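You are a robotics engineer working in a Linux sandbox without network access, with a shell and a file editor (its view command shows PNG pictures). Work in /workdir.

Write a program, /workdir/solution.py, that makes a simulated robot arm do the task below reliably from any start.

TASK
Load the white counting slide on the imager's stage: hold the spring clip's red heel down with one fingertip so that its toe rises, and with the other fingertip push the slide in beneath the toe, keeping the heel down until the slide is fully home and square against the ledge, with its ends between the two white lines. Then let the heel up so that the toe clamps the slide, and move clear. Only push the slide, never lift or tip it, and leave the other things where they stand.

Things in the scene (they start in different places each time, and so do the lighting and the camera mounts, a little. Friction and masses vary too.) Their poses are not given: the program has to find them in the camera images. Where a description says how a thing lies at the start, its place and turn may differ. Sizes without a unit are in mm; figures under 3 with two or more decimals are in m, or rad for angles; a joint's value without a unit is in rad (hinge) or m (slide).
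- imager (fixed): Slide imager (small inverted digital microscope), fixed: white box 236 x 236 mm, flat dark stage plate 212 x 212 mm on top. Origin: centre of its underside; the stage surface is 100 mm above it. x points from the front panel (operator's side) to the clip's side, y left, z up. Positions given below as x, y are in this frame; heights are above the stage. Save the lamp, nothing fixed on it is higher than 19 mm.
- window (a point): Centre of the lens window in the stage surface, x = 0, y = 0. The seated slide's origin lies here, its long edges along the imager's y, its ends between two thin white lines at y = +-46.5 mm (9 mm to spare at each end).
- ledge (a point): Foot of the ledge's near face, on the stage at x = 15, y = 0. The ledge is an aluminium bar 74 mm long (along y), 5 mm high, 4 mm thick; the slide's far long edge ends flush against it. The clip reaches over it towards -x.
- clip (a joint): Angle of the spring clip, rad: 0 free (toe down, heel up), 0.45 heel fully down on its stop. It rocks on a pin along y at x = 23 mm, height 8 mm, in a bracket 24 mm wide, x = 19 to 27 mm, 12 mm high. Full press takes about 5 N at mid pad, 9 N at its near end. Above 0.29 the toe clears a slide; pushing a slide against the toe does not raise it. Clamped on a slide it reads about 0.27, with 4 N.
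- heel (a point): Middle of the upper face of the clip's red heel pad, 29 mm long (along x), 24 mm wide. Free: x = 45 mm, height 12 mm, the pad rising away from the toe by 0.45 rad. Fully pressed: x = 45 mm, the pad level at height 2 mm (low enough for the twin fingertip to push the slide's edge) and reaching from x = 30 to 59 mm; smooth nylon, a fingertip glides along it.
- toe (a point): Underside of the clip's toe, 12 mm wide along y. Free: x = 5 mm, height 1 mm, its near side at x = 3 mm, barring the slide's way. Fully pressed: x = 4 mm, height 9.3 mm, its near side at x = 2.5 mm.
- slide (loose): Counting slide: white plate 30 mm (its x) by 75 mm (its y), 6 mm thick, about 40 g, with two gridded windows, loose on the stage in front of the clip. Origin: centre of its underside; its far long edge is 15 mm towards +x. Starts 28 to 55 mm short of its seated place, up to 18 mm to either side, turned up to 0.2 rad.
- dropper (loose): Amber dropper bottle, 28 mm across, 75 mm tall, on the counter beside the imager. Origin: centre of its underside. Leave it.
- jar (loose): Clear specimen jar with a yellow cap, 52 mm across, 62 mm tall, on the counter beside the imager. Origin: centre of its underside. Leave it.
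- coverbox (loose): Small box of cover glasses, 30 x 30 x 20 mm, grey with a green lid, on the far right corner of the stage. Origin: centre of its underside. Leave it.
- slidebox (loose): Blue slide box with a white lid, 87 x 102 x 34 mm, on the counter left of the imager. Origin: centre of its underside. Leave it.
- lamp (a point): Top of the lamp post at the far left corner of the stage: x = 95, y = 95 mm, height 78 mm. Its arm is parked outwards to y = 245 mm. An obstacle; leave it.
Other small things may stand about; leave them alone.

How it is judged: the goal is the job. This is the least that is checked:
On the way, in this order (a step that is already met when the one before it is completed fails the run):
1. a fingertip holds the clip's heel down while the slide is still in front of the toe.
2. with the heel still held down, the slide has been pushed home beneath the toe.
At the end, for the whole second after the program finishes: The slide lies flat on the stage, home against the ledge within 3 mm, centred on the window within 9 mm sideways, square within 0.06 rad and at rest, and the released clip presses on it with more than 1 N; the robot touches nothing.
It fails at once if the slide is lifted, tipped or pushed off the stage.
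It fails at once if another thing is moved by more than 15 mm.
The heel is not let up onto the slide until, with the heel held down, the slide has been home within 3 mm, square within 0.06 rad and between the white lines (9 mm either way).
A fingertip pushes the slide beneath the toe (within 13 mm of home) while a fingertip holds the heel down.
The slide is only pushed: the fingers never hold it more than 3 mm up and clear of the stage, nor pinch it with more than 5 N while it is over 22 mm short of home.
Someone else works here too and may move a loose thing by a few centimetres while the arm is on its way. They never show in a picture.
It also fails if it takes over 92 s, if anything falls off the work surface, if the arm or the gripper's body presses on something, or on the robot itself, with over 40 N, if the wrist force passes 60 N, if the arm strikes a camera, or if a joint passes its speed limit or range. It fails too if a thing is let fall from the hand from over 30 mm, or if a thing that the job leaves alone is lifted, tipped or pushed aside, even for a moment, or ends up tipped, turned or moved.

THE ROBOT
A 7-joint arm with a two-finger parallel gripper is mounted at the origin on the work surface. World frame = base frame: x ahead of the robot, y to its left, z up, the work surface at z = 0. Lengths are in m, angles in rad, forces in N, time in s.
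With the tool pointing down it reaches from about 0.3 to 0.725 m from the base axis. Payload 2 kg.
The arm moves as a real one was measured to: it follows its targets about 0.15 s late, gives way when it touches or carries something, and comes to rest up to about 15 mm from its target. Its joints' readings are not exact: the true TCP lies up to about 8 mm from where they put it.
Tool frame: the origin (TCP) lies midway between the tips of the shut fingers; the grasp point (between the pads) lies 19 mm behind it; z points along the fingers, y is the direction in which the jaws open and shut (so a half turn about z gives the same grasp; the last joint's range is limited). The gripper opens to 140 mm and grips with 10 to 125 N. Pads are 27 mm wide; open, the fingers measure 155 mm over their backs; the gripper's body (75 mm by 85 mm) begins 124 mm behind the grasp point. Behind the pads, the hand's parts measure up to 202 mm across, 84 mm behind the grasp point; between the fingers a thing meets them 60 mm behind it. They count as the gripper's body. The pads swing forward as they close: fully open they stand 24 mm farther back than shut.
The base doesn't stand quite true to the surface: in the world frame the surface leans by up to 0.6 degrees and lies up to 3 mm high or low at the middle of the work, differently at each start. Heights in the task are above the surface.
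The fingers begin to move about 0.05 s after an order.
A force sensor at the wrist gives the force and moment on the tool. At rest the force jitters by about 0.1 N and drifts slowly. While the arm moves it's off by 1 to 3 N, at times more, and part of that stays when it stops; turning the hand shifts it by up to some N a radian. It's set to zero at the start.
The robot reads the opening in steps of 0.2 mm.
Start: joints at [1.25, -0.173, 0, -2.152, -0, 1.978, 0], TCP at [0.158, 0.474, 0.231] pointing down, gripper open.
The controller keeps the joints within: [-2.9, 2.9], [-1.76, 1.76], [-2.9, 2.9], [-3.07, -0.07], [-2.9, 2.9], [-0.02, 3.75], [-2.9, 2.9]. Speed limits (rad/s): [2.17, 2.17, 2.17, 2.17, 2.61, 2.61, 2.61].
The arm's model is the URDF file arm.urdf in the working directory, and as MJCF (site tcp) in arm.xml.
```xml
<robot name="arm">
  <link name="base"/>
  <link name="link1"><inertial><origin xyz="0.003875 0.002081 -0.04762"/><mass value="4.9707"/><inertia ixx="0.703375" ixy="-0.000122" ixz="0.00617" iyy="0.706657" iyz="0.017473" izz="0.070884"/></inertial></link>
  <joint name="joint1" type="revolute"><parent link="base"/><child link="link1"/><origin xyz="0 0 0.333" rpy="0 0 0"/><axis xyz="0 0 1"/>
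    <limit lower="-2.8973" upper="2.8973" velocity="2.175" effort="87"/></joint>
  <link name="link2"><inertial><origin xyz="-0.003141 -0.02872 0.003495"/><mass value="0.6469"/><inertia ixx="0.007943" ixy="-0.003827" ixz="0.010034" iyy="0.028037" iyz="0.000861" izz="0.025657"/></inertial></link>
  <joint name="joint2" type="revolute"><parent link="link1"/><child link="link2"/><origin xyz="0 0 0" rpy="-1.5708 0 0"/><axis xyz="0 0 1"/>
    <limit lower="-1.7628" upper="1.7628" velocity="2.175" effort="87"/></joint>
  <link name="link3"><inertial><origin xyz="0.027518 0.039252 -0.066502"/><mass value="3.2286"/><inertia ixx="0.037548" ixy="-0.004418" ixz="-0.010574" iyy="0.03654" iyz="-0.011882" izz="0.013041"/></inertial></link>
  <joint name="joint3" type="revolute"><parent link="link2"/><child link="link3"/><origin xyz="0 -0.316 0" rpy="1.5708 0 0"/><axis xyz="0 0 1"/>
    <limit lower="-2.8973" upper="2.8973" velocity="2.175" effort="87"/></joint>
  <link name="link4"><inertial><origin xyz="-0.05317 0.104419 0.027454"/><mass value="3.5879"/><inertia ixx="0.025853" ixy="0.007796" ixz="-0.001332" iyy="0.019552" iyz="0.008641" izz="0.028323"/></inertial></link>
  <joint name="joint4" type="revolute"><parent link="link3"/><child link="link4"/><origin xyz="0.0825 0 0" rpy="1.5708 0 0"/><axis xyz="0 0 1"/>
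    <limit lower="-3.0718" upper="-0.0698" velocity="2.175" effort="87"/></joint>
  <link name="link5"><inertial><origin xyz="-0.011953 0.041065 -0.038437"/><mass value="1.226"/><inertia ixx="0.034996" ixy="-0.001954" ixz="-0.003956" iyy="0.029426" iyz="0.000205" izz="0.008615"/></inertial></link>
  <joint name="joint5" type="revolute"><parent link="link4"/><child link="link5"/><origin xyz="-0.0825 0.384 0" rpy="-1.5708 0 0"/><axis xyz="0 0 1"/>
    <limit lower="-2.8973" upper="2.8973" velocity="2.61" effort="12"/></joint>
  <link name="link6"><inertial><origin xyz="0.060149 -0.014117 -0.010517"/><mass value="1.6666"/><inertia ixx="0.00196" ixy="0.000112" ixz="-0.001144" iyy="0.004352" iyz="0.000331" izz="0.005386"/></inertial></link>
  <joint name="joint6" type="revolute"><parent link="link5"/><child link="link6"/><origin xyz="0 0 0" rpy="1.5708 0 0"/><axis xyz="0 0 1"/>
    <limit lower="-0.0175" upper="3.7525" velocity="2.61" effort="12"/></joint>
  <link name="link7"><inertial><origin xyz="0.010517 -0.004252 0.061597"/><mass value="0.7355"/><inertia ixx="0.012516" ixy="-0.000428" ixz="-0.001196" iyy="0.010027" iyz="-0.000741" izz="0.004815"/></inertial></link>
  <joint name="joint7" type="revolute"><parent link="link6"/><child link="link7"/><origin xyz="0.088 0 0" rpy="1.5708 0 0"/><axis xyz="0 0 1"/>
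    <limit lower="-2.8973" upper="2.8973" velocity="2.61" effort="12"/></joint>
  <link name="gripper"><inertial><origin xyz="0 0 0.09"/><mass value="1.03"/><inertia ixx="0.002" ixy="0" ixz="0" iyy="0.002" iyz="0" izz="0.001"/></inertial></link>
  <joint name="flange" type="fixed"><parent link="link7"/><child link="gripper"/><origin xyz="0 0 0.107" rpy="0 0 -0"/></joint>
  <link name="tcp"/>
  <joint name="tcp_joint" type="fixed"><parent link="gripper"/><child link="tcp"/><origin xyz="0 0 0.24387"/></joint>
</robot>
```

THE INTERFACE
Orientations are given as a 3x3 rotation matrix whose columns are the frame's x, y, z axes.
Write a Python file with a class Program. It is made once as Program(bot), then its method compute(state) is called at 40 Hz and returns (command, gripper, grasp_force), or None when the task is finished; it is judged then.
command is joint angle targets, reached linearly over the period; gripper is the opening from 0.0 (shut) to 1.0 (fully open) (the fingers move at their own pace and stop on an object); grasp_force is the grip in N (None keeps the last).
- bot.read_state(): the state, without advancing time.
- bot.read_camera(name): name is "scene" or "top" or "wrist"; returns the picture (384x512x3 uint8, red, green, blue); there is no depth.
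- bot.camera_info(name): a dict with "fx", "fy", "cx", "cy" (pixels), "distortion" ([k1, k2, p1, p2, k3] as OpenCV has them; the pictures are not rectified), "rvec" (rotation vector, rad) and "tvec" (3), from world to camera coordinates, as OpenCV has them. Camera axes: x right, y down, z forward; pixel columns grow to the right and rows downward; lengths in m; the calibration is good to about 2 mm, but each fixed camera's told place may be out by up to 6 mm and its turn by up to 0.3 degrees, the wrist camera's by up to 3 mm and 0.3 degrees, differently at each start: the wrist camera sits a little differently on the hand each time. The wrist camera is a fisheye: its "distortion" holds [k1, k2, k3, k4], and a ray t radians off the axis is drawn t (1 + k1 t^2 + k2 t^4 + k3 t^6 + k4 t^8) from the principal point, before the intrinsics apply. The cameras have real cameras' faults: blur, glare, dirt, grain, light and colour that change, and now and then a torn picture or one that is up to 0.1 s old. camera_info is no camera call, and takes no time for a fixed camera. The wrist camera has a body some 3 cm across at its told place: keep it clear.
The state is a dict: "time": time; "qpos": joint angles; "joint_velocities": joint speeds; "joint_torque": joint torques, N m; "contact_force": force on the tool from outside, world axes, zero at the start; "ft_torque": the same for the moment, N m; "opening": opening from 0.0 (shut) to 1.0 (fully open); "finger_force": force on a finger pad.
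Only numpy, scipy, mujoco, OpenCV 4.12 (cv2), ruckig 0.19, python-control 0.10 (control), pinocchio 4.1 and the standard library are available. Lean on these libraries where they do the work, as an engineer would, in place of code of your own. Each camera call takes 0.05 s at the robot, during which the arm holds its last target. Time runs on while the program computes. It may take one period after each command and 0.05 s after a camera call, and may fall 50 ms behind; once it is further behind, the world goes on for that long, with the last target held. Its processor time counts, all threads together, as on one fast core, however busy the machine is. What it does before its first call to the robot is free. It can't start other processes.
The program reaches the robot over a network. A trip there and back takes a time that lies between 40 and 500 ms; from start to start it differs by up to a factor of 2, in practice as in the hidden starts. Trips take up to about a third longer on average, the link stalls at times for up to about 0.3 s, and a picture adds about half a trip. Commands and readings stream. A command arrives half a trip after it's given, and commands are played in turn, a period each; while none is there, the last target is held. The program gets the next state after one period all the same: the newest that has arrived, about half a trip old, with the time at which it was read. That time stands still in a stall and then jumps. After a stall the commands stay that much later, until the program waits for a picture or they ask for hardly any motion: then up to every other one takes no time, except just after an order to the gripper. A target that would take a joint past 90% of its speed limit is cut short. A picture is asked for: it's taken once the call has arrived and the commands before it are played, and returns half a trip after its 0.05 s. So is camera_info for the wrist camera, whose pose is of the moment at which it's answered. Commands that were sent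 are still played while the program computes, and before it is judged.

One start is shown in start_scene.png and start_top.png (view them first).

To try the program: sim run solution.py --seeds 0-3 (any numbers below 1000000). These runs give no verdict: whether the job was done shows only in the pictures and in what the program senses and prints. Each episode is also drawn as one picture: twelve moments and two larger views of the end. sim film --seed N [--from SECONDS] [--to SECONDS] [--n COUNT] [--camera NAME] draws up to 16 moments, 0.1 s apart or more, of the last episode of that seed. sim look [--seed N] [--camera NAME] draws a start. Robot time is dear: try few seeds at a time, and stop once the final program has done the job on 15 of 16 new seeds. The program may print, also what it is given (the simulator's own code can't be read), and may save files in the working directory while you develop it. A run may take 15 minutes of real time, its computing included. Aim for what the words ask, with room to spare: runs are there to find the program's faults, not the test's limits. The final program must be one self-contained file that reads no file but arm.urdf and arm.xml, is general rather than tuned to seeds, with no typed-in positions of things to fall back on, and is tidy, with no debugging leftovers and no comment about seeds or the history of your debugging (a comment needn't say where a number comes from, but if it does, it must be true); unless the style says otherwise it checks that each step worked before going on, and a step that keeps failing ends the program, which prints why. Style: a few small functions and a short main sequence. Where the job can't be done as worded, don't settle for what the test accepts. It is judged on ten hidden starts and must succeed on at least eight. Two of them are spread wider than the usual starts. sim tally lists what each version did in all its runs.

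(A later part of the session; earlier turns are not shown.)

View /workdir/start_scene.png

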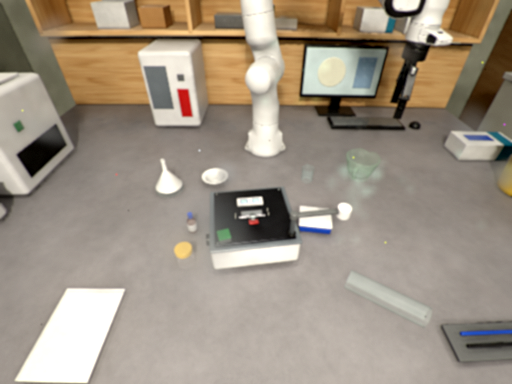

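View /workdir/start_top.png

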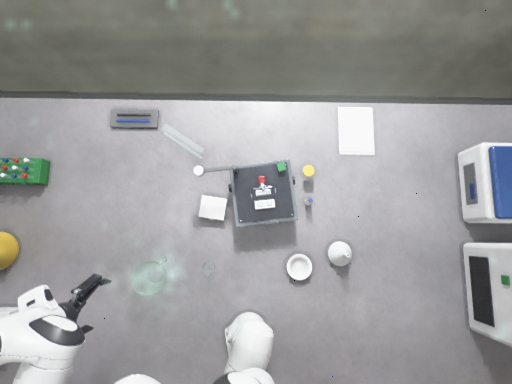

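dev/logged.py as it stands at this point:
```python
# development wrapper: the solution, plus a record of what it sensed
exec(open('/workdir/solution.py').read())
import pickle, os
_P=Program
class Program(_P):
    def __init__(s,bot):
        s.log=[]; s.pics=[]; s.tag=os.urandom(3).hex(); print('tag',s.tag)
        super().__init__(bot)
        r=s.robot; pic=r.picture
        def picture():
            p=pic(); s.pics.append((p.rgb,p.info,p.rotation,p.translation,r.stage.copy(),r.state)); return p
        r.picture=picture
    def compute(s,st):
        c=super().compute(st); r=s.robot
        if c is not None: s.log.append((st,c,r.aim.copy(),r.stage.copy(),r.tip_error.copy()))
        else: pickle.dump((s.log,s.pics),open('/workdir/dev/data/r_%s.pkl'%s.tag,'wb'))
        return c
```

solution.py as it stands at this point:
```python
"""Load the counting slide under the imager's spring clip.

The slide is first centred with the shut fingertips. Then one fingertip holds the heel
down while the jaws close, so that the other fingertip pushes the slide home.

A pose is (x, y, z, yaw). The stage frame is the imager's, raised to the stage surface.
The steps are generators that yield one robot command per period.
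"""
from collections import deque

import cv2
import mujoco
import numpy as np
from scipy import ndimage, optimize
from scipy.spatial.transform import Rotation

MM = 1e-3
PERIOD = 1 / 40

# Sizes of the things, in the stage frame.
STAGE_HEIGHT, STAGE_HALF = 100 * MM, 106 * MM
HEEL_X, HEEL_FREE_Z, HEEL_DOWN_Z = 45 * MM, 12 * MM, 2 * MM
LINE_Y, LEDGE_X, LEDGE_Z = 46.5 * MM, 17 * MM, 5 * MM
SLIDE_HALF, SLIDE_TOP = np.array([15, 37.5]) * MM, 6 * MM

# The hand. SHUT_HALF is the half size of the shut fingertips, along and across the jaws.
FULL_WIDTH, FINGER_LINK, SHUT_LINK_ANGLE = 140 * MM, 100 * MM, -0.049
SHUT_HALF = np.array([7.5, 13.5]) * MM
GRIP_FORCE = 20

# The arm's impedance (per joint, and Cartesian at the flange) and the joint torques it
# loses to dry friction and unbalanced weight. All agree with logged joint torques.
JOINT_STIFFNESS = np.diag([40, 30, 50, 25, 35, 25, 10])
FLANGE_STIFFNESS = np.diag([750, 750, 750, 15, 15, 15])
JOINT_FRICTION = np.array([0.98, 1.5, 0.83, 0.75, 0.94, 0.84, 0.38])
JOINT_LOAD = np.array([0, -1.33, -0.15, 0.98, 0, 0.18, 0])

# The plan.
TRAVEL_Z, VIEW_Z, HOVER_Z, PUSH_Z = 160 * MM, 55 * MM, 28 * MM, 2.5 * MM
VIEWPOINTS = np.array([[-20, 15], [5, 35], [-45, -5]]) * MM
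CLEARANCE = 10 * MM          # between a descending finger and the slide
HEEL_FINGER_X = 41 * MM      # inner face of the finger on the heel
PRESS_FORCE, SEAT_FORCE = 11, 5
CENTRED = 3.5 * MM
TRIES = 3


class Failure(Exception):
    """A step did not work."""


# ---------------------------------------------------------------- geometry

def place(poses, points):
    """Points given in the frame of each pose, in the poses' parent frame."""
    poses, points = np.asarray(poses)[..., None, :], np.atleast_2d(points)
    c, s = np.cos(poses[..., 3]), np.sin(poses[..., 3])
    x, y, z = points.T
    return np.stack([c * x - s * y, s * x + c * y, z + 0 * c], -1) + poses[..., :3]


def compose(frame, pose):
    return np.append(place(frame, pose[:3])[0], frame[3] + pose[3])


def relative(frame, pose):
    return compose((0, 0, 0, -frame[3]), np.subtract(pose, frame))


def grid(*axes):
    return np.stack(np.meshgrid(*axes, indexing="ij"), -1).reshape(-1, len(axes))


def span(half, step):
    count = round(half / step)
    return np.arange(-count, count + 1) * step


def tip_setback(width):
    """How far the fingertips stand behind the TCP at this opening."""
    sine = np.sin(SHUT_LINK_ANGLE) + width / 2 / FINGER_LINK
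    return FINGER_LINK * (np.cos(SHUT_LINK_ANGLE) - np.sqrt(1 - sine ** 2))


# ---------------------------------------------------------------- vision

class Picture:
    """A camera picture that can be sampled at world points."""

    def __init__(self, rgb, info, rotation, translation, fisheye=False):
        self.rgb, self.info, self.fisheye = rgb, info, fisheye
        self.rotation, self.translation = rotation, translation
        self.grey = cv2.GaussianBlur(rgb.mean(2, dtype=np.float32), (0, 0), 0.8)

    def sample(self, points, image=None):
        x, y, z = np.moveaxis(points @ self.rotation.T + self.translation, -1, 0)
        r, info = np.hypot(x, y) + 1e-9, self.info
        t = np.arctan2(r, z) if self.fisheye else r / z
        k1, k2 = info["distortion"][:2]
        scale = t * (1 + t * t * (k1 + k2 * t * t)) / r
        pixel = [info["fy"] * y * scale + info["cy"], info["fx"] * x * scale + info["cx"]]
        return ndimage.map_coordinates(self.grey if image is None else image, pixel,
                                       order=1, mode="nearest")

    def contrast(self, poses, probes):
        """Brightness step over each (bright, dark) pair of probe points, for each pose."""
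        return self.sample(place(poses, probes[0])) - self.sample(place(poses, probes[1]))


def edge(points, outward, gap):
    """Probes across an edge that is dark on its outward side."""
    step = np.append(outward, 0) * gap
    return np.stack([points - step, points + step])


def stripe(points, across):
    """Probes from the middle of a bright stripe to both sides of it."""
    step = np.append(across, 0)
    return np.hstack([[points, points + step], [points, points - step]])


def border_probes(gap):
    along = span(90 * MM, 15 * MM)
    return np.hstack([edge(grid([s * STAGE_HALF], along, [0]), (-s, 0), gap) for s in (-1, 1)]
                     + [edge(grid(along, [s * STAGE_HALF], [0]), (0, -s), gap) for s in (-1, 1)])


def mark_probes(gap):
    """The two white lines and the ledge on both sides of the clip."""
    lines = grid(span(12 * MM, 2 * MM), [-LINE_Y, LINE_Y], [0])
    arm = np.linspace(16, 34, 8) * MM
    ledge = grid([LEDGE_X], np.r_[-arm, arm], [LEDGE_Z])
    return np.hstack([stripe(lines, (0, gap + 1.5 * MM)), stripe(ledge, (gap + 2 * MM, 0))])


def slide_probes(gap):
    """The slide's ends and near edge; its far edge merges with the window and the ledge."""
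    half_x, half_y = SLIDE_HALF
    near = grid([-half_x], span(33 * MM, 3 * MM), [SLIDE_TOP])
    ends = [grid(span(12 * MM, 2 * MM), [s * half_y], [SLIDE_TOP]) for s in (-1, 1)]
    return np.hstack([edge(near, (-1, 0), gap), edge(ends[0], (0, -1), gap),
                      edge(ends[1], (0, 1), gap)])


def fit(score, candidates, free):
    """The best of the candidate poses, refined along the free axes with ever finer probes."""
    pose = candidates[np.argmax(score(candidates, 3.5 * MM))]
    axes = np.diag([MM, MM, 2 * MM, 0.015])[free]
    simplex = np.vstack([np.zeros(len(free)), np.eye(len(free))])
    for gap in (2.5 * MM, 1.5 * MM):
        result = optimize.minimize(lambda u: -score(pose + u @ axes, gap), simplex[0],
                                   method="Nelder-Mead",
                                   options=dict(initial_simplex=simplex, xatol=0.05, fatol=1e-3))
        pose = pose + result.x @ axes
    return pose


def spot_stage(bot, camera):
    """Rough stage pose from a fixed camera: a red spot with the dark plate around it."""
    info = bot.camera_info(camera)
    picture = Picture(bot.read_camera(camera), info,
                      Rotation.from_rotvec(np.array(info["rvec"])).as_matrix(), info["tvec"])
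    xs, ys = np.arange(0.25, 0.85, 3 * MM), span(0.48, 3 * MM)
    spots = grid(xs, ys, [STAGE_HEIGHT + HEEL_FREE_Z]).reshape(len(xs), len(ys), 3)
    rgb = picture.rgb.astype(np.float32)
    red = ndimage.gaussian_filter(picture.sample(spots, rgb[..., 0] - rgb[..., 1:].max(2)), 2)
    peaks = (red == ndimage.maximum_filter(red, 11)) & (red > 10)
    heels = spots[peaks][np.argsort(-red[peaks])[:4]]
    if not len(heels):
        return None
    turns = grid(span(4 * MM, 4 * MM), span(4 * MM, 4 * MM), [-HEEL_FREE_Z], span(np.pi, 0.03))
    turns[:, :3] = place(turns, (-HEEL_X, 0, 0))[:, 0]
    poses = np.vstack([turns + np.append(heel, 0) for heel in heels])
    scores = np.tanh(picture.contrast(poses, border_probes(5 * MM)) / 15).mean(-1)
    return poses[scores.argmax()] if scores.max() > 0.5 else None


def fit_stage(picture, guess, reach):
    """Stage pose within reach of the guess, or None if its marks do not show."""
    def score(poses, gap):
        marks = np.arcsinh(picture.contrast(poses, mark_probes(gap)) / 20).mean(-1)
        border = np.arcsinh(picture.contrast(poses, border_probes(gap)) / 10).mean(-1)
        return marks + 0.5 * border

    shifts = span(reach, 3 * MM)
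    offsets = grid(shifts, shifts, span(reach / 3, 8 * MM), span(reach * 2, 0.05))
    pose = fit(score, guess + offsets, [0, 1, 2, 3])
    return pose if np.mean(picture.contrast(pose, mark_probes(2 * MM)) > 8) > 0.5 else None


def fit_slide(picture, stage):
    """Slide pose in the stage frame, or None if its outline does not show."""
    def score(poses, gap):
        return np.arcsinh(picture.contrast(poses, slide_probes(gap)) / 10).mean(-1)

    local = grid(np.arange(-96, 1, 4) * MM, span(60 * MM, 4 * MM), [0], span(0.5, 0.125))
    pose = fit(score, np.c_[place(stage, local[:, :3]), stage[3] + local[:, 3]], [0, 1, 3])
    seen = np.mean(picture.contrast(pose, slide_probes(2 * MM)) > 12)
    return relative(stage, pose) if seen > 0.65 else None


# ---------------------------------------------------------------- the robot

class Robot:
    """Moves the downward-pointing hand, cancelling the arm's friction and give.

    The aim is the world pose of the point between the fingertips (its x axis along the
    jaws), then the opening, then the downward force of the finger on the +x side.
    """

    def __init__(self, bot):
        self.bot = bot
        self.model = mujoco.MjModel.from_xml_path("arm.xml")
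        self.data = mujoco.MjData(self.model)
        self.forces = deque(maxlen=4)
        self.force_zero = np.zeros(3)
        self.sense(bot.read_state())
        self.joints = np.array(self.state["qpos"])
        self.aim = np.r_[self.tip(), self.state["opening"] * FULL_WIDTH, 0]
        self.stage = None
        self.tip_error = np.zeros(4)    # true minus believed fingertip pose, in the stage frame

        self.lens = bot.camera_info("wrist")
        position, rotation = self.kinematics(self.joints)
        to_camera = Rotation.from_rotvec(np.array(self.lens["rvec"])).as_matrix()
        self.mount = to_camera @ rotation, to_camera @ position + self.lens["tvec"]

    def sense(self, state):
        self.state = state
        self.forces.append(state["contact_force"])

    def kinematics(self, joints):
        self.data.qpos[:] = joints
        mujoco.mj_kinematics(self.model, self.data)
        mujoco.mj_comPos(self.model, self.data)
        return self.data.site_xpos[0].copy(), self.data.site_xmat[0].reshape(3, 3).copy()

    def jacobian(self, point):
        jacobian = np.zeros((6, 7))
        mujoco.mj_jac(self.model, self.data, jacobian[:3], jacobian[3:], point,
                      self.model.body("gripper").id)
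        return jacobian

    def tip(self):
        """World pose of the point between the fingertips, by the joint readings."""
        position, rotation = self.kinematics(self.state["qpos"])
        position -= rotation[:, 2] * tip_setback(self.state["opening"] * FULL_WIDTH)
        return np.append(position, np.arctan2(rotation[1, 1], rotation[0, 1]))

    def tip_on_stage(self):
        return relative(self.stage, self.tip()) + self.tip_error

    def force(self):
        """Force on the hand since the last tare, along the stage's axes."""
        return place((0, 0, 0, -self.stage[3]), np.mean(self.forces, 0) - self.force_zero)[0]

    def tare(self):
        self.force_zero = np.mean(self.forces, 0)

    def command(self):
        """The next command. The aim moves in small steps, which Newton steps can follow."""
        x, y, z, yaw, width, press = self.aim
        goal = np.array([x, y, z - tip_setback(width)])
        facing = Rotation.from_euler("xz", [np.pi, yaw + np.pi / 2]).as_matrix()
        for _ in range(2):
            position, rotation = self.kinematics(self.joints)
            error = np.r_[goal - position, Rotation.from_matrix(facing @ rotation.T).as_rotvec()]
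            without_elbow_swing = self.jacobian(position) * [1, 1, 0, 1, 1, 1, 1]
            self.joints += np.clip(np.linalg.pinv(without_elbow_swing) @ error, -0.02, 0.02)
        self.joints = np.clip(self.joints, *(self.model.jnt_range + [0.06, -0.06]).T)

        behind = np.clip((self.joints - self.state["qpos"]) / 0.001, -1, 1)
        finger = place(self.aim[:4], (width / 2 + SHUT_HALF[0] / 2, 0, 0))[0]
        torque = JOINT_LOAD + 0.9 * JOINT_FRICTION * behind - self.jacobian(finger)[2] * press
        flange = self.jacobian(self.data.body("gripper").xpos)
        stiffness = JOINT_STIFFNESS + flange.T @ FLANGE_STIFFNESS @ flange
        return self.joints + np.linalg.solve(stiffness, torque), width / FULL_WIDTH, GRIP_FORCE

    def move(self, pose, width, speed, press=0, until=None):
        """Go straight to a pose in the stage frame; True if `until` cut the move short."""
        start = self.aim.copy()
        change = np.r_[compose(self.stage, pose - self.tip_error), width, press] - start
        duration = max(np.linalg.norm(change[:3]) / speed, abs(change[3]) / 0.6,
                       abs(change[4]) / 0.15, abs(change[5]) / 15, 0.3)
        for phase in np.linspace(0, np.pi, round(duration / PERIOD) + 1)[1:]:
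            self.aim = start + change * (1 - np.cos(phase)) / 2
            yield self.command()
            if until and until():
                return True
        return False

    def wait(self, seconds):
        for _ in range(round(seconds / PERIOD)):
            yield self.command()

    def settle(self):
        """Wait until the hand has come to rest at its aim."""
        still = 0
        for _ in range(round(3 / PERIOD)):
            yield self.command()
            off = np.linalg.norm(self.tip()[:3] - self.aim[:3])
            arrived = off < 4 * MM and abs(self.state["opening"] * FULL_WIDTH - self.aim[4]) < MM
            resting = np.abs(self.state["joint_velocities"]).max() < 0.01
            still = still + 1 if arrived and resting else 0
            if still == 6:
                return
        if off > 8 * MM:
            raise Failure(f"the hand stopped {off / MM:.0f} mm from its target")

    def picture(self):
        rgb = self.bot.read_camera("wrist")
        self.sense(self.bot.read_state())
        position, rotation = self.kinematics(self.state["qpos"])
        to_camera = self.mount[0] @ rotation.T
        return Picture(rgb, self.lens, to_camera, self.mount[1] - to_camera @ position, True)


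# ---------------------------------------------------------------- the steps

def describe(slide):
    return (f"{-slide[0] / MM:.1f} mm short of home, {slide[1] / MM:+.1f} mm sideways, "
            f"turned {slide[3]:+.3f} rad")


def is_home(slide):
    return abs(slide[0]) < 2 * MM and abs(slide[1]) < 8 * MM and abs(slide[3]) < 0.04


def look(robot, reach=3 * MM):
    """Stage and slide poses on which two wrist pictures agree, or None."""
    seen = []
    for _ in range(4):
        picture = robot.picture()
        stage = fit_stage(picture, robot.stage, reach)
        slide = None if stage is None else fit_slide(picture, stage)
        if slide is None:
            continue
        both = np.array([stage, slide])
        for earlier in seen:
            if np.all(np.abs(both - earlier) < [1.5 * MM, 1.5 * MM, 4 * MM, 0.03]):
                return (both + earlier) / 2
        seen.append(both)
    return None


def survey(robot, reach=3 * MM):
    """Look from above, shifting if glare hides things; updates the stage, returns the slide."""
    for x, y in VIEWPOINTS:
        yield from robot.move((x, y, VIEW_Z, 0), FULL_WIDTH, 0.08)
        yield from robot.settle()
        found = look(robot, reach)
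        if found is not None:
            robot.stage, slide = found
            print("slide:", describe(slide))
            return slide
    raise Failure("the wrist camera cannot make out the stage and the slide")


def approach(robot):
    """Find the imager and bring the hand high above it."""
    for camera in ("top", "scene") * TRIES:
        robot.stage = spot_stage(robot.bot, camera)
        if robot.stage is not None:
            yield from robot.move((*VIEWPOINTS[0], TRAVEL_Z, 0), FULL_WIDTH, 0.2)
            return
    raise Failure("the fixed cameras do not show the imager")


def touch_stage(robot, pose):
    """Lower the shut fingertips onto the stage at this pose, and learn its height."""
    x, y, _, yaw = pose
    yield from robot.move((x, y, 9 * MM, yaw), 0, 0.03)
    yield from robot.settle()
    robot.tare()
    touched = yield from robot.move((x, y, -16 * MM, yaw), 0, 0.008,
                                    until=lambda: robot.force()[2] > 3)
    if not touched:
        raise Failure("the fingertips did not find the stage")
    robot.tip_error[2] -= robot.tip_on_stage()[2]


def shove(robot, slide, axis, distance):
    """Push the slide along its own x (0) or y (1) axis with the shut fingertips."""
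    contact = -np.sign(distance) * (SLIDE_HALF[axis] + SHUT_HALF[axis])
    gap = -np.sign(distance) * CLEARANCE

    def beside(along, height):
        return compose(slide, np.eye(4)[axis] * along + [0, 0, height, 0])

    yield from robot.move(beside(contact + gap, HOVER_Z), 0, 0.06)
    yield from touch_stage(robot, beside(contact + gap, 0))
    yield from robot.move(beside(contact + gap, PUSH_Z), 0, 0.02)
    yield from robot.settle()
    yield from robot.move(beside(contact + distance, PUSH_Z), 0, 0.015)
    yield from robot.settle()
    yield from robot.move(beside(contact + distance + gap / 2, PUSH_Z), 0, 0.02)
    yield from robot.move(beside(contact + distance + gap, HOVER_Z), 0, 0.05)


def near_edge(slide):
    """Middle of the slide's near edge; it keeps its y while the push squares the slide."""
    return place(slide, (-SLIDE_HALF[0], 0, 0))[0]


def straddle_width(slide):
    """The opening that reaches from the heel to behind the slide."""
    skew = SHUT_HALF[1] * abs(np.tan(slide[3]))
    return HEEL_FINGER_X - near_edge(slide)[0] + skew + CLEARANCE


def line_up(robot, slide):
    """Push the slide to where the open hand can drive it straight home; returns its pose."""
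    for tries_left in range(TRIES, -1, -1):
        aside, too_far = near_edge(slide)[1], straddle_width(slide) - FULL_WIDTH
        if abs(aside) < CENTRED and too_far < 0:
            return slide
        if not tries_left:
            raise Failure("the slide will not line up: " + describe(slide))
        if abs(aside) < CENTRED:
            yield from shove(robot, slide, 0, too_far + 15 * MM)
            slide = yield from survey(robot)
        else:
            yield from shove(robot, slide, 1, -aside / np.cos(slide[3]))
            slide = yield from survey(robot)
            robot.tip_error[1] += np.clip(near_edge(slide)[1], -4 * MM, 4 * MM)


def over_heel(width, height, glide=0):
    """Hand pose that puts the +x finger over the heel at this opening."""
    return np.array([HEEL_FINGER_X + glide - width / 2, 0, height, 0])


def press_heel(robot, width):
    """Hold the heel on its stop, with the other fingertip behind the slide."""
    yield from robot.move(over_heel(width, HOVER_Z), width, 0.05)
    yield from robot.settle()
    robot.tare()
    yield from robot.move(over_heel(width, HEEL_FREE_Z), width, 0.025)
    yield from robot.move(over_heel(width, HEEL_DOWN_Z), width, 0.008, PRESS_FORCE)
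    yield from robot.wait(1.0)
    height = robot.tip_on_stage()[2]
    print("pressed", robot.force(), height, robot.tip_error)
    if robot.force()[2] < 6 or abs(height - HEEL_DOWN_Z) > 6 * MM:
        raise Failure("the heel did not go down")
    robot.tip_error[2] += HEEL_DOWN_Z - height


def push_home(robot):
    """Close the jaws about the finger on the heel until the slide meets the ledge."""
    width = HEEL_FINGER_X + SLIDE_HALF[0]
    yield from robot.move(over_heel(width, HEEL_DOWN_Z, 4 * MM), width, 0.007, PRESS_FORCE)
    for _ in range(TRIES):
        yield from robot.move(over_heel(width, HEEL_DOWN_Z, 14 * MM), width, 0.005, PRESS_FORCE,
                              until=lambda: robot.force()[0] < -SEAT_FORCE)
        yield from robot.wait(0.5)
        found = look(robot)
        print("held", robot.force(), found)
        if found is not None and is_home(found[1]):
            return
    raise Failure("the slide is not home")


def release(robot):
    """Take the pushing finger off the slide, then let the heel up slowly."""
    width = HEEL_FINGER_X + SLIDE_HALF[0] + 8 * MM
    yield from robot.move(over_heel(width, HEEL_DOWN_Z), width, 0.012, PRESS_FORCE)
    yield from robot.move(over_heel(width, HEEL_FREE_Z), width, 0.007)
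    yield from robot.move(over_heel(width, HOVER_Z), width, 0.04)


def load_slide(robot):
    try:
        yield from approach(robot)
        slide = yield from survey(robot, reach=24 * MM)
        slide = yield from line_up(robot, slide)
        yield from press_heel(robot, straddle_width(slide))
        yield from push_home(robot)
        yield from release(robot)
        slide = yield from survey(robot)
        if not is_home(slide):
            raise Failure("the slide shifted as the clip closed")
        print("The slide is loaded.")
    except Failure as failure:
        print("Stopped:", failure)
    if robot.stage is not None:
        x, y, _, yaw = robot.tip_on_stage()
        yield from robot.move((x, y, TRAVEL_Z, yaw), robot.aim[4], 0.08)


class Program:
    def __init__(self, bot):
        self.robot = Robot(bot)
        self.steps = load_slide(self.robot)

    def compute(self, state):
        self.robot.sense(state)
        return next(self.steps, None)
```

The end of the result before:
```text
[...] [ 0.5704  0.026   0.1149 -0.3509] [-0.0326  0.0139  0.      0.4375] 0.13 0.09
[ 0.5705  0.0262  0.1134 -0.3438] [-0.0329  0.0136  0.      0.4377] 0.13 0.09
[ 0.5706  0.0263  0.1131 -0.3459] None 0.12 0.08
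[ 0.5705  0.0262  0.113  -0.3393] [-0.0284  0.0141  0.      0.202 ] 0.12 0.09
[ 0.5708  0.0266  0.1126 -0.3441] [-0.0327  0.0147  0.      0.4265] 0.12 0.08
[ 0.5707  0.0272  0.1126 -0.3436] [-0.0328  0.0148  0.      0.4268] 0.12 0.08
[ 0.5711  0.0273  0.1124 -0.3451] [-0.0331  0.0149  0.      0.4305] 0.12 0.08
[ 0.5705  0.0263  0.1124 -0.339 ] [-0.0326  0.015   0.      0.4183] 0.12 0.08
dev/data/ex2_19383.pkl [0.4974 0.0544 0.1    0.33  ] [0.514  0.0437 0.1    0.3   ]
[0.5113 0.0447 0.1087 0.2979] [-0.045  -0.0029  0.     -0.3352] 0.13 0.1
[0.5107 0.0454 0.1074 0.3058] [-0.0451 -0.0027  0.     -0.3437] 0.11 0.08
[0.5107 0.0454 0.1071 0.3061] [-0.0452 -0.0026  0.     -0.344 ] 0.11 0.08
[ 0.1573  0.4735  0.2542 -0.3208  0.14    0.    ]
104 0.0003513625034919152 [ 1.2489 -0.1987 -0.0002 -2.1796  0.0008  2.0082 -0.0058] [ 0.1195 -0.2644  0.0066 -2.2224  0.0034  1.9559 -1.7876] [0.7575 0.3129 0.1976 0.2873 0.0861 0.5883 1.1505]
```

```bash
cd /workdir; python - <<'E'
s=open('solution.py').read()
s=s.replace("""    return compose((0, 0, 0, -frame[3]), np.subtract(pose, frame))""","""    return compose((0, 0, 0, -frame[3]), np.subtract(pose, [*frame[:3], 0]))""")
open('solution.py','w').write(s)
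E
cat > dev/plot.py <<'E'
import sys,glob,pickle; sys.path.insert(0,'.')
from solution import *
import matplotlib; matplotlib.use('Agg'); import matplotlib.pyplot as plt
log,pics=pickle.load(open('dev/data/r_%s.pkl'%sys.argv[1],'rb'))
r=Robot.__new__(Robot); r.model=mujoco.MjModel.from_xml_path('arm.xml'); r.data=mujoco.MjData(r.model)
S=log[-1][3]; t=np.array([l[0]['time'] for l in log]); T=[];tilt=[]
Rz=Rotation.from_euler('z',S[3]).as_matrix()
for l in log:
    r.state=l[0]; T.append(relative(S,r.tip())); tilt.append(Rz.T@r.kinematics(l[0]['qpos'])[1][:,2])
T=np.array(T)*1e3; A=np.array([relative(S,l[2][:4]) for l in log])*1e3; w=np.array([l[0]['opening']*140 for l in log])
F=np.array([l[0]['contact_force'] for l in log])@Rz; Mo=np.array([l[0]['ft_torque'] for l in log])@Rz
m=t>float(sys.argv[2]) if len(sys.argv)>2 else t>6
f,a=plt.subplots(7,1,figsize=(17,16),sharex=True)
for i in range(3): a[i].plot(t[m],T[m,i],t[m],A[m,i]); a[i].set_ylabel('xyz'[i])
a[0].plot(t[m],(T[:,0]+w/2)[m],'g:',t[m],(T[:,0]-w/2)[m],'r:'); a[2].set_ylim(-15,30)
a[3].plot(t[m],F[m]); a[3].plot(t[m],np.array([l[0]['finger_force'] for l in log])[m],'k'); a[4].plot(t[m],Mo[m]); a[5].plot(t[m],np.array(tilt)[m,:2],t[m],(T-A)[m,3]/1e3); a[5].set_ylim(-.03,.03)
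a[6].plot(t[m],np.array([l[0]['joint_velocities'] for l in log])[m]); a[6].set_ylim(-.1,.1)
for x in a: x.grid()
plt.tight_layout(); plt.savefig('dev/p.png',dpi=85)
I=[cv2.resize(p[0][100:280,180:360],None,fx=2.6,fy=2.6,interpolation=cv2.INTER_CUBIC) for p in pics[1::2]][:8]
I+=[I[0]*0]*(-len(I)%4); cv2.imwrite('dev/w.png',np.vstack([np.hstack(I[i:i+4]) for i in range(0,len(I),4)])[...,::-1])
E
sim run dev/logged.py --seeds 0 | tee dev/out.txt; python dev/plot.py $(grep -o 'tag .*' dev/out.txt | cut -c5-)
```

View /workdir/dev/p.png

View /workdir/dev/w.png

```text
seed 0: ran (31.81 s, 1.51 s of it while the program computed)
  peaks (forces smoothed over 0.04 s; joint_speed as a share of its limit): {'wrist_N': 15.01, 'joint_speed': 0.33}
  printed:
    tag 577b81
    slide: 32.9 mm short of home, +14.6 mm sideways, turned +0.090 rad
    slide: 31.9 mm short of home, +3.5 mm sideways, turned +0.105 rad
    pressed [-1.62937667  0.30821242 12.88611565] 0.0025294944281962356 [0.         0.00193632 0.00401251 0.        ]
    held [-5.93291538  0.48082534 12.88803453] [[ 0.57132988  0.02995833  0.10880206 -0.35718131]
     [-0.0024495   0.00086918  0.          0.0221577 ]]
    held [-6.1892821   0.24955473 13.19678349] [[ 0.57133568  0.02996766  0.10877797 -0.35750407]
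     [-0.00246679  0.00086425  0.          0.02247363]]
    held [-6.15643308  0.26492346 13.19496618] [[ 0.57129081  0.02997367  0.10886776 -0.35568149]
     [-0.00235872  0.00085399  0.          0.01970587]]
    Stopped: the slide is not home
seed 0 drawn, picture: /workdir/pics/film_5_0.png
1 run
```

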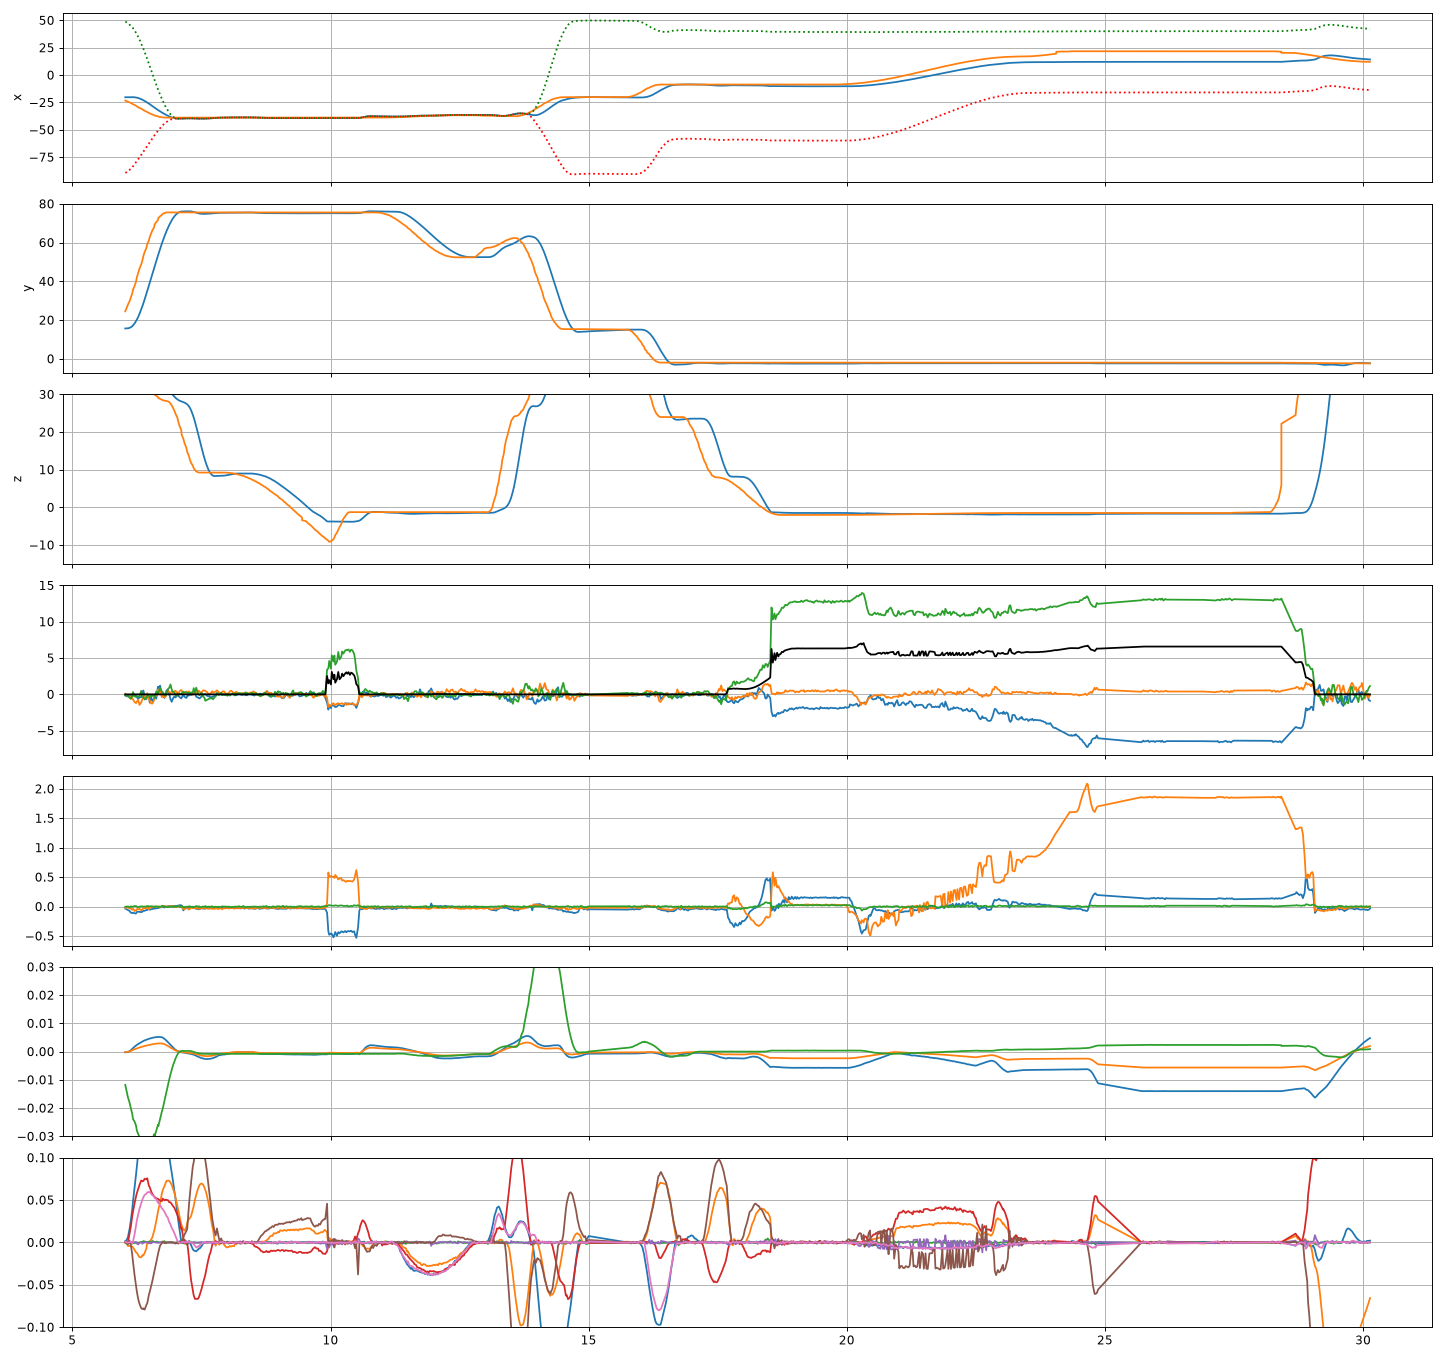

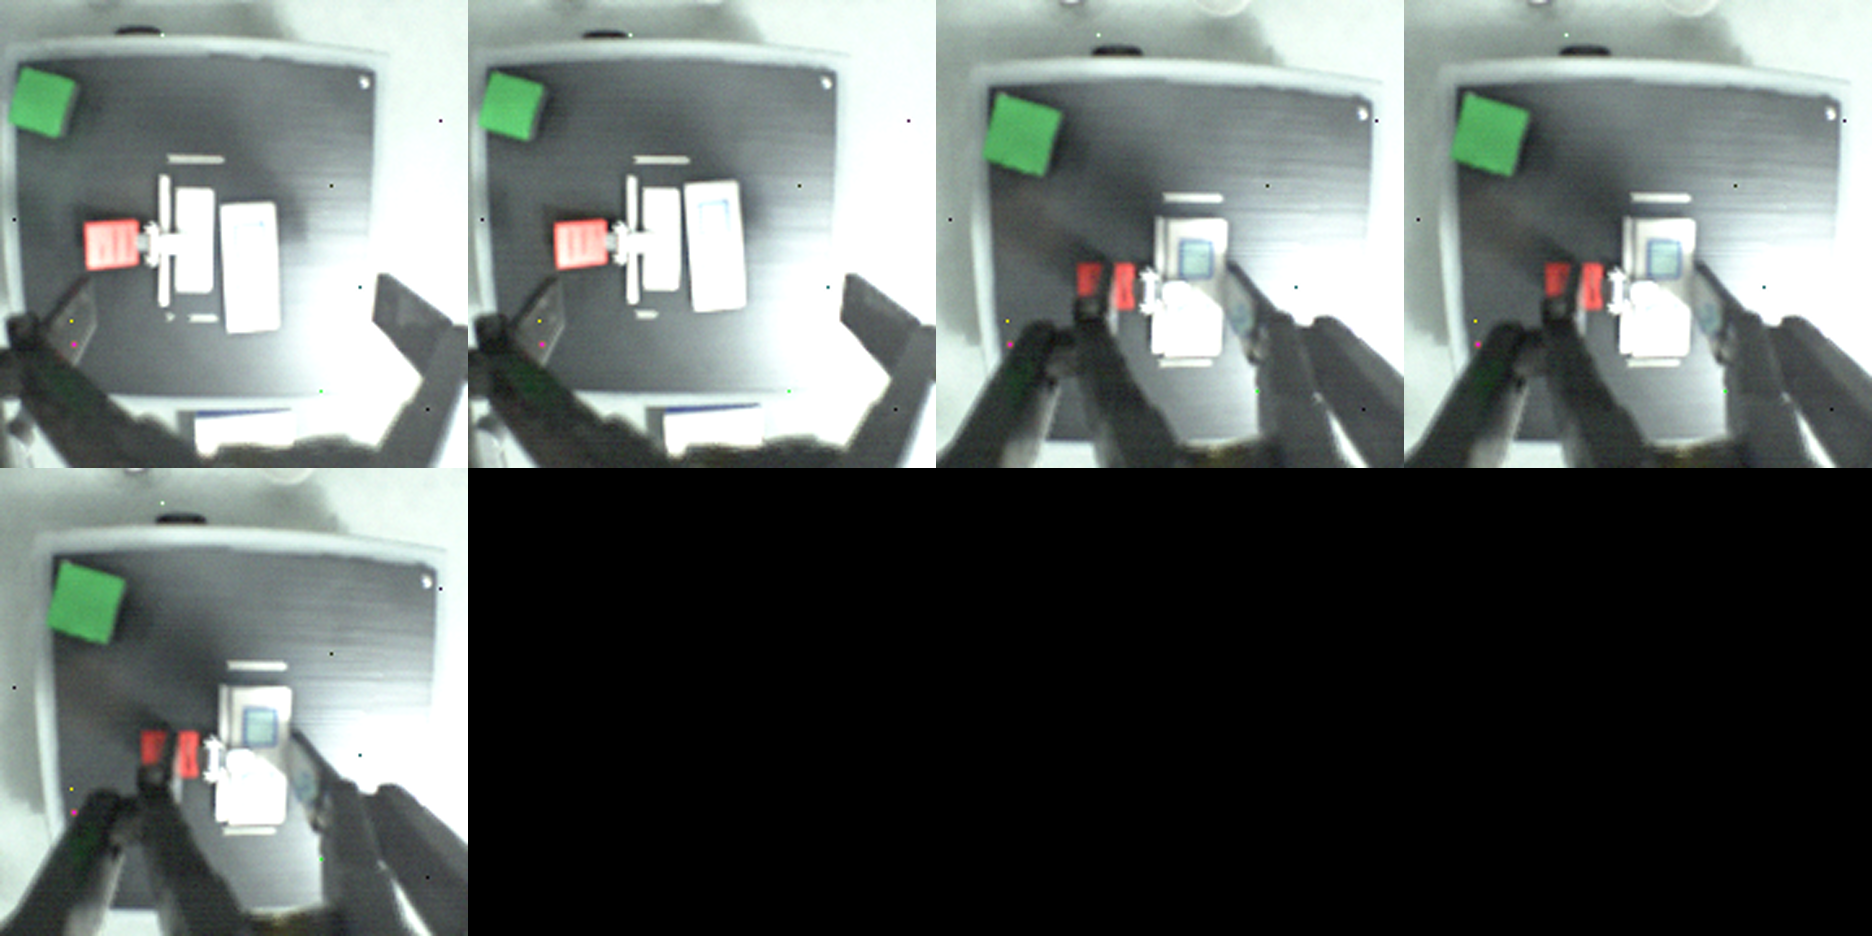

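```bash
cd /workdir; python - <<'E'
s=open('solution.py').read()
a=s.index('# The plan.'); b=s.index('class Failure')
s=s[:a]+'''# The plan. Heights are those of the fingertips above the stage.
TRAVEL_Z, HOVER_Z, PUSH_Z = 160 * MM, 32 * MM, 2.5 * MM
HIGH_VIEWS = np.array([[-20, 15, 55, 0], [5, 35, 70, 0], [-50, -5, 70, 0]]) * MM
LOW_VIEW = np.array([-28 * MM, 5 * MM, HOVER_Z, 0])
CLEARANCE = 10 * MM          # between a descending finger and the slide
CENTRED = 3.5 * MM           # sideways offset that needs no correcting
HEEL_FINGER_X = 42 * MM      # inner face of the finger on the heel
SEATED_WIDTH = 53 * MM       # opening that leaves that finger on the heel, the slide home
PRESS_FORCE = 11
TRIES = 3


'''+s[b:]
s=s.replace('''def fit_stage(picture, guess, reach):
    """Stage pose within reach of the guess, or None if its marks do not show."""''','''def fit_stage(picture, guess):
    """Stage pose near the guess, or None if its marks do not show."""''')
s=s.replace('''    shifts = span(reach, 3 * MM)
    offsets = grid(shifts, shifts, span(reach / 3, 8 * MM), span(reach * 2, 0.05))
''','''    shifts = span(27 * MM, 3 * MM)
    offsets = grid(shifts, shifts, span(8 * MM, 8 * MM), span(0.05, 0.05))
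''')
a=s.index('def look('); b=s.index('def shove(')
s=s[:a]+'''def look(robot, fitter):
    """The fitter's pose, once two wrist pictures agree on it; otherwise None."""
    seen = []
    for _ in range(4):
        pose = fitter(robot.picture(), robot.stage)
        if pose is None:
            continue
        for earlier in seen:
            if np.all(np.abs(pose - earlier) < [1.5 * MM, 1.5 * MM, 3 * MM, 0.025]):
                return (pose + earlier) / 2
        seen.append(pose)
    return None


def survey(robot, fitter, views, name):
    """Look with the hand open, going on to the next view if glare or a finger is in the way."""
    for view in views:
        yield from robot.move(view, FULL_WIDTH, 0.08)
        yield from robot.settle()
        pose = look(robot, fitter)
        if pose is not None:
            return pose
    raise Failure(f"the wrist camera cannot make out the {name}")


def find_stage(robot):
    """Spot the imager from afar, go above it and measure it with the wrist camera."""
    for camera in ("top", "scene") * TRIES:
        robot.stage = spot_stage(robot.bot, camera)
        if robot.stage is not None:
            break
    else:
        raise Failure("the fixed cameras do not show the imager")
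    yield from robot.move((*HIGH_VIEWS[0, :2], TRAVEL_Z, 0), FULL_WIDTH, 0.2)
    robot.stage = yield from survey(robot, fit_stage, HIGH_VIEWS, "stage")


def find_slide(robot):
    slide = yield from survey(robot, fit_slide, [LOW_VIEW, *HIGH_VIEWS], "slide")
    print("Slide:", describe(slide))
    return slide


def touch_stage(robot, pose):
    """Lower the shut fingertips onto the stage at this pose, and learn its height."""
    def touching():
        return robot.force()[2] > 2 and robot.state["finger_force"] > 0.5

    x, y, _, yaw = pose
    yield from robot.move((x, y, 10 * MM, yaw), 0, 0.03)
    yield from robot.settle()
    robot.tare()
    if not (yield from robot.move((x, y, -18 * MM, yaw), 0, 0.007, until=touching)):
        raise Failure("the fingertips did not find the stage")
    robot.tip_error[2] -= robot.tip_on_stage()[2]


'''+s[b:]
a=s.index('def line_up('); b=s.index('class Program')
s=s[:a]+'''def line_up(robot):
    """Push the slide to where the open hand can drive it straight home; returns its pose."""
    slide = yield from find_slide(robot)
    for tries_left in range(TRIES, -1, -1):
        aside, too_far = near_edge(slide)[1], straddle_width(slide) - FULL_WIDTH
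        if abs(aside) < CENTRED and too_far < 0:
            return slide
        if not tries_left:
            raise Failure("the slide will not line up: " + describe(slide))
        if abs(aside) < CENTRED:
            yield from shove(robot, slide, 0, too_far + 15 * MM)
            slide = yield from find_slide(robot)
        else:
            yield from shove(robot, slide, 1, -aside / np.cos(slide[3]))
            slide = yield from find_slide(robot)
            miss = near_edge(slide)[1]
            if abs(miss) < 6 * MM:      # a small miss shows where the fingertips really are
                robot.tip_error[1] += miss


def over_heel(width, height, glide=0):
    """Hand pose that puts the +x finger over the heel at this opening."""
    return np.array([HEEL_FINGER_X + glide - width / 2, 0, height, 0])


def press_heel(robot, width):
    """Hold the heel on its stop, with the other fingertip behind the slide."""
    yield from robot.move(over_heel(width, HOVER_Z), width, 0.05)
    yield from robot.settle()
    robot.tare()
    yield from robot.move(over_heel(width, HEEL_FREE_Z + 3 * MM), width, 0.02)
    for _ in range(TRIES):
        yield from robot.move(over_heel(width, HEEL_DOWN_Z), width, 0.007, PRESS_FORCE)
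        yield from robot.wait(1.0)
        robot.tip_error[2] += HEEL_DOWN_Z - robot.tip_on_stage()[2]
        print("pressed", robot.force().round(1), (robot.tip_error / MM).round(1))
        if abs(robot.tip_error[2]) > 10 * MM:
            break
        if robot.force()[2] > PRESS_FORCE - 2:
            return
    raise Failure("the heel's stop was not felt at its height")


def push_home(robot, width):
    """Close the jaws about the finger on the heel until the slide is against the ledge."""
    for glide in (5 * MM, 9 * MM):
        yield from robot.move(over_heel(SEATED_WIDTH, HEEL_DOWN_Z, glide), SEATED_WIDTH, 0.007,
                              PRESS_FORCE)
        yield from robot.wait(1.0)
        slide = look(robot, fit_slide)
        short = -SLIDE_HALF[0] - (robot.tip_on_stage()[0] - SEATED_WIDTH / 2)
        print("held", robot.force().round(1), round(short / MM, 1), slide is not None and describe(slide))
        felt_ledge = abs(short) < 5 * MM and robot.force()[0] < -2
        if felt_ledge if slide is None else is_home(slide):
            return
        yield from robot.move(over_heel(width, HEEL_DOWN_Z), width, 0.012, PRESS_FORCE)
    raise Failure("the slide does not go home")


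def release(robot):
    """Take the pushing finger off the slide, then let the heel up slowly."""
    width = SEATED_WIDTH + 16 * MM
    yield from robot.move(over_heel(width, HEEL_DOWN_Z), width, 0.008, PRESS_FORCE)
    yield from robot.move(over_heel(width, HEEL_FREE_Z), width, 0.006)
    yield from robot.move(over_heel(width, HOVER_Z), width, 0.03)


def move_clear(robot):
    if robot.stage is not None:
        x, y, _, yaw = robot.tip_on_stage()
        yield from robot.move((x, y, TRAVEL_Z, yaw), robot.aim[4], 0.07)
        yield from robot.wait(0.5)


def load_slide(robot):
    try:
        yield from find_stage(robot)
        width = straddle_width((yield from line_up(robot)))
        yield from press_heel(robot, width)
        yield from push_home(robot, width)
        yield from release(robot)
        if not is_home((yield from find_slide(robot))):
            raise Failure("the slide is not home under the clip")
        print("The slide is loaded.")
    except Failure as failure:
        print("Stopped:", failure)
    yield from move_clear(robot)


'''+s[b:]
open('solution.py','w').write(s)
E
cat > dev/t2.py <<'E'
import sys,glob,pickle,time; sys.path.insert(0,'.')
from solution import *
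log,pics=pickle.load(open('dev/data/r_577b81.pkl','rb'))
P=[Picture(*p[:4],True) for p in pics]; S=(fit_stage(P[0],pics[0][4])+fit_stage(P[1],pics[0][4]))/2
for p in P: print(describe(fit_slide(p,S)))
E
python dev/t2.py; sim run dev/logged.py --seeds 0-3 | tee dev/out.txt
```

```text
32.9 mm short of home, +14.6 mm sideways, turned +0.090 rad
32.9 mm short of home, +14.6 mm sideways, turned +0.090 rad
31.8 mm short of home, +3.3 mm sideways, turned +0.100 rad
31.7 mm short of home, +3.0 mm sideways, turned +0.102 rad
1.1 mm short of home, +0.2 mm sideways, turned +0.007 rad
1.1 mm short of home, +0.2 mm sideways, turned +0.007 rad
1.1 mm short of home, +0.2 mm sideways, turned +0.008 rad
1.1 mm short of home, +0.2 mm sideways, turned +0.007 rad
1.1 mm short of home, +0.2 mm sideways, turned +0.008 rad
1.1 mm short of home, +0.3 mm sideways, turned +0.009 rad
seed 0: ran (38.48 s, 0.96 s of it while the program computed)
  peaks (forces smoothed over 0.04 s; joint_speed as a share of its limit): {'wrist_N': 18.04, 'joint_speed': 0.33}
  printed:
    tag be0bee
    Slide: 33.1 mm short of home, +14.1 mm sideways, turned +0.085 rad
    Slide: 32.5 mm short of home, +2.5 mm sideways, turned +0.084 rad
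    pressed [-1.9  1.7 11.8] [0.  1.2 3.7 0. ]
    held [-7.5 -0.5 14.9] -1.9 -0.8 mm short of home, +0.7 mm sideways, turned -0.002 rad
    Slide: 1.0 mm short of home, +0.8 mm sideways, turned -0.003 rad
    The slide is loaded.
seed 1: ran (36.88 s, 0.76 s of it while the program computed)
  peaks (forces smoothed over 0.04 s; joint_speed as a share of its limit): {'wrist_N': 19.24, 'joint_speed': 0.44}
  printed:
    tag 2aa00c
    Slide: 44.8 mm short of home, -3.6 mm sideways, turned -0.045 rad
    pressed [-1.8  0.2  8.2] [0. 0. 3. 0.]
    pressed [-2.5  0.4 12.7] [0.  0.  3.3 0. ]
    held [-7.6  1.5 14.4] 0.5 -2.4 mm short of home, -2.5 mm sideways, turned -0.025 rad
    held [-10.1  -0.4  16. ] -0.4 -2.6 mm short of home, -2.6 mm sideways, turned -0.025 rad
    Stopped: the slide does not go home
seed 2: ran (37.87 s, 0.99 s of it while the program computed)
  peaks (forces smoothed over 0.04 s; joint_speed as a share of its limit): {'wrist_N': 19.16, 'joint_speed': 0.36}
  printed:
    tag fb5e3a
    Slide: 38.5 mm short of home, +7.5 mm sideways, turned -0.171 rad
    Slide: 40.6 mm short of home, -0.5 mm sideways, turned -0.173 rad
    pressed [-1.3  0.9 12.4] [0.  2.1 2.1 0. ]
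    held [-6.  -0.8 14.1] -1.6 -1.3 mm short of home, +2.0 mm sideways, turned +0.001 rad
    Slide: 0.1 mm short of home, +1.5 mm sideways, turned +0.002 rad
    The slide is loaded.
seed 3: ran (29.14 s, 0.88 s of it while the program computed)
  peaks (forces smoothed over 0.04 s; joint_speed as a share of its limit): {'wrist_N': 16.24, 'joint_speed': 0.37}
  printed:
    tag 432f50
    Slide: 51.8 mm short of home, -3.0 mm sideways, turned -0.136 rad
    pressed [-4.8  1.2 10.9] [0.  0.  2.3 0. ]
    held [-7.   1.1 14.4] -0.8 -0.6 mm short of home, +0.1 mm sideways, turned -0.009 rad
    Slide: 0.3 mm short of home, -0.5 mm sideways, turned +0.005 rad
    The slide is loaded.
seed 0 drawn, picture: /workdir/pics/film_9_0.png
seed 1 drawn, picture: /workdir/pics/film_9_1.png
seed 2 drawn, picture: /workdir/pics/film_9_2.png
seed 3 drawn, picture: /workdir/pics/film_9_3.png
4 run
```

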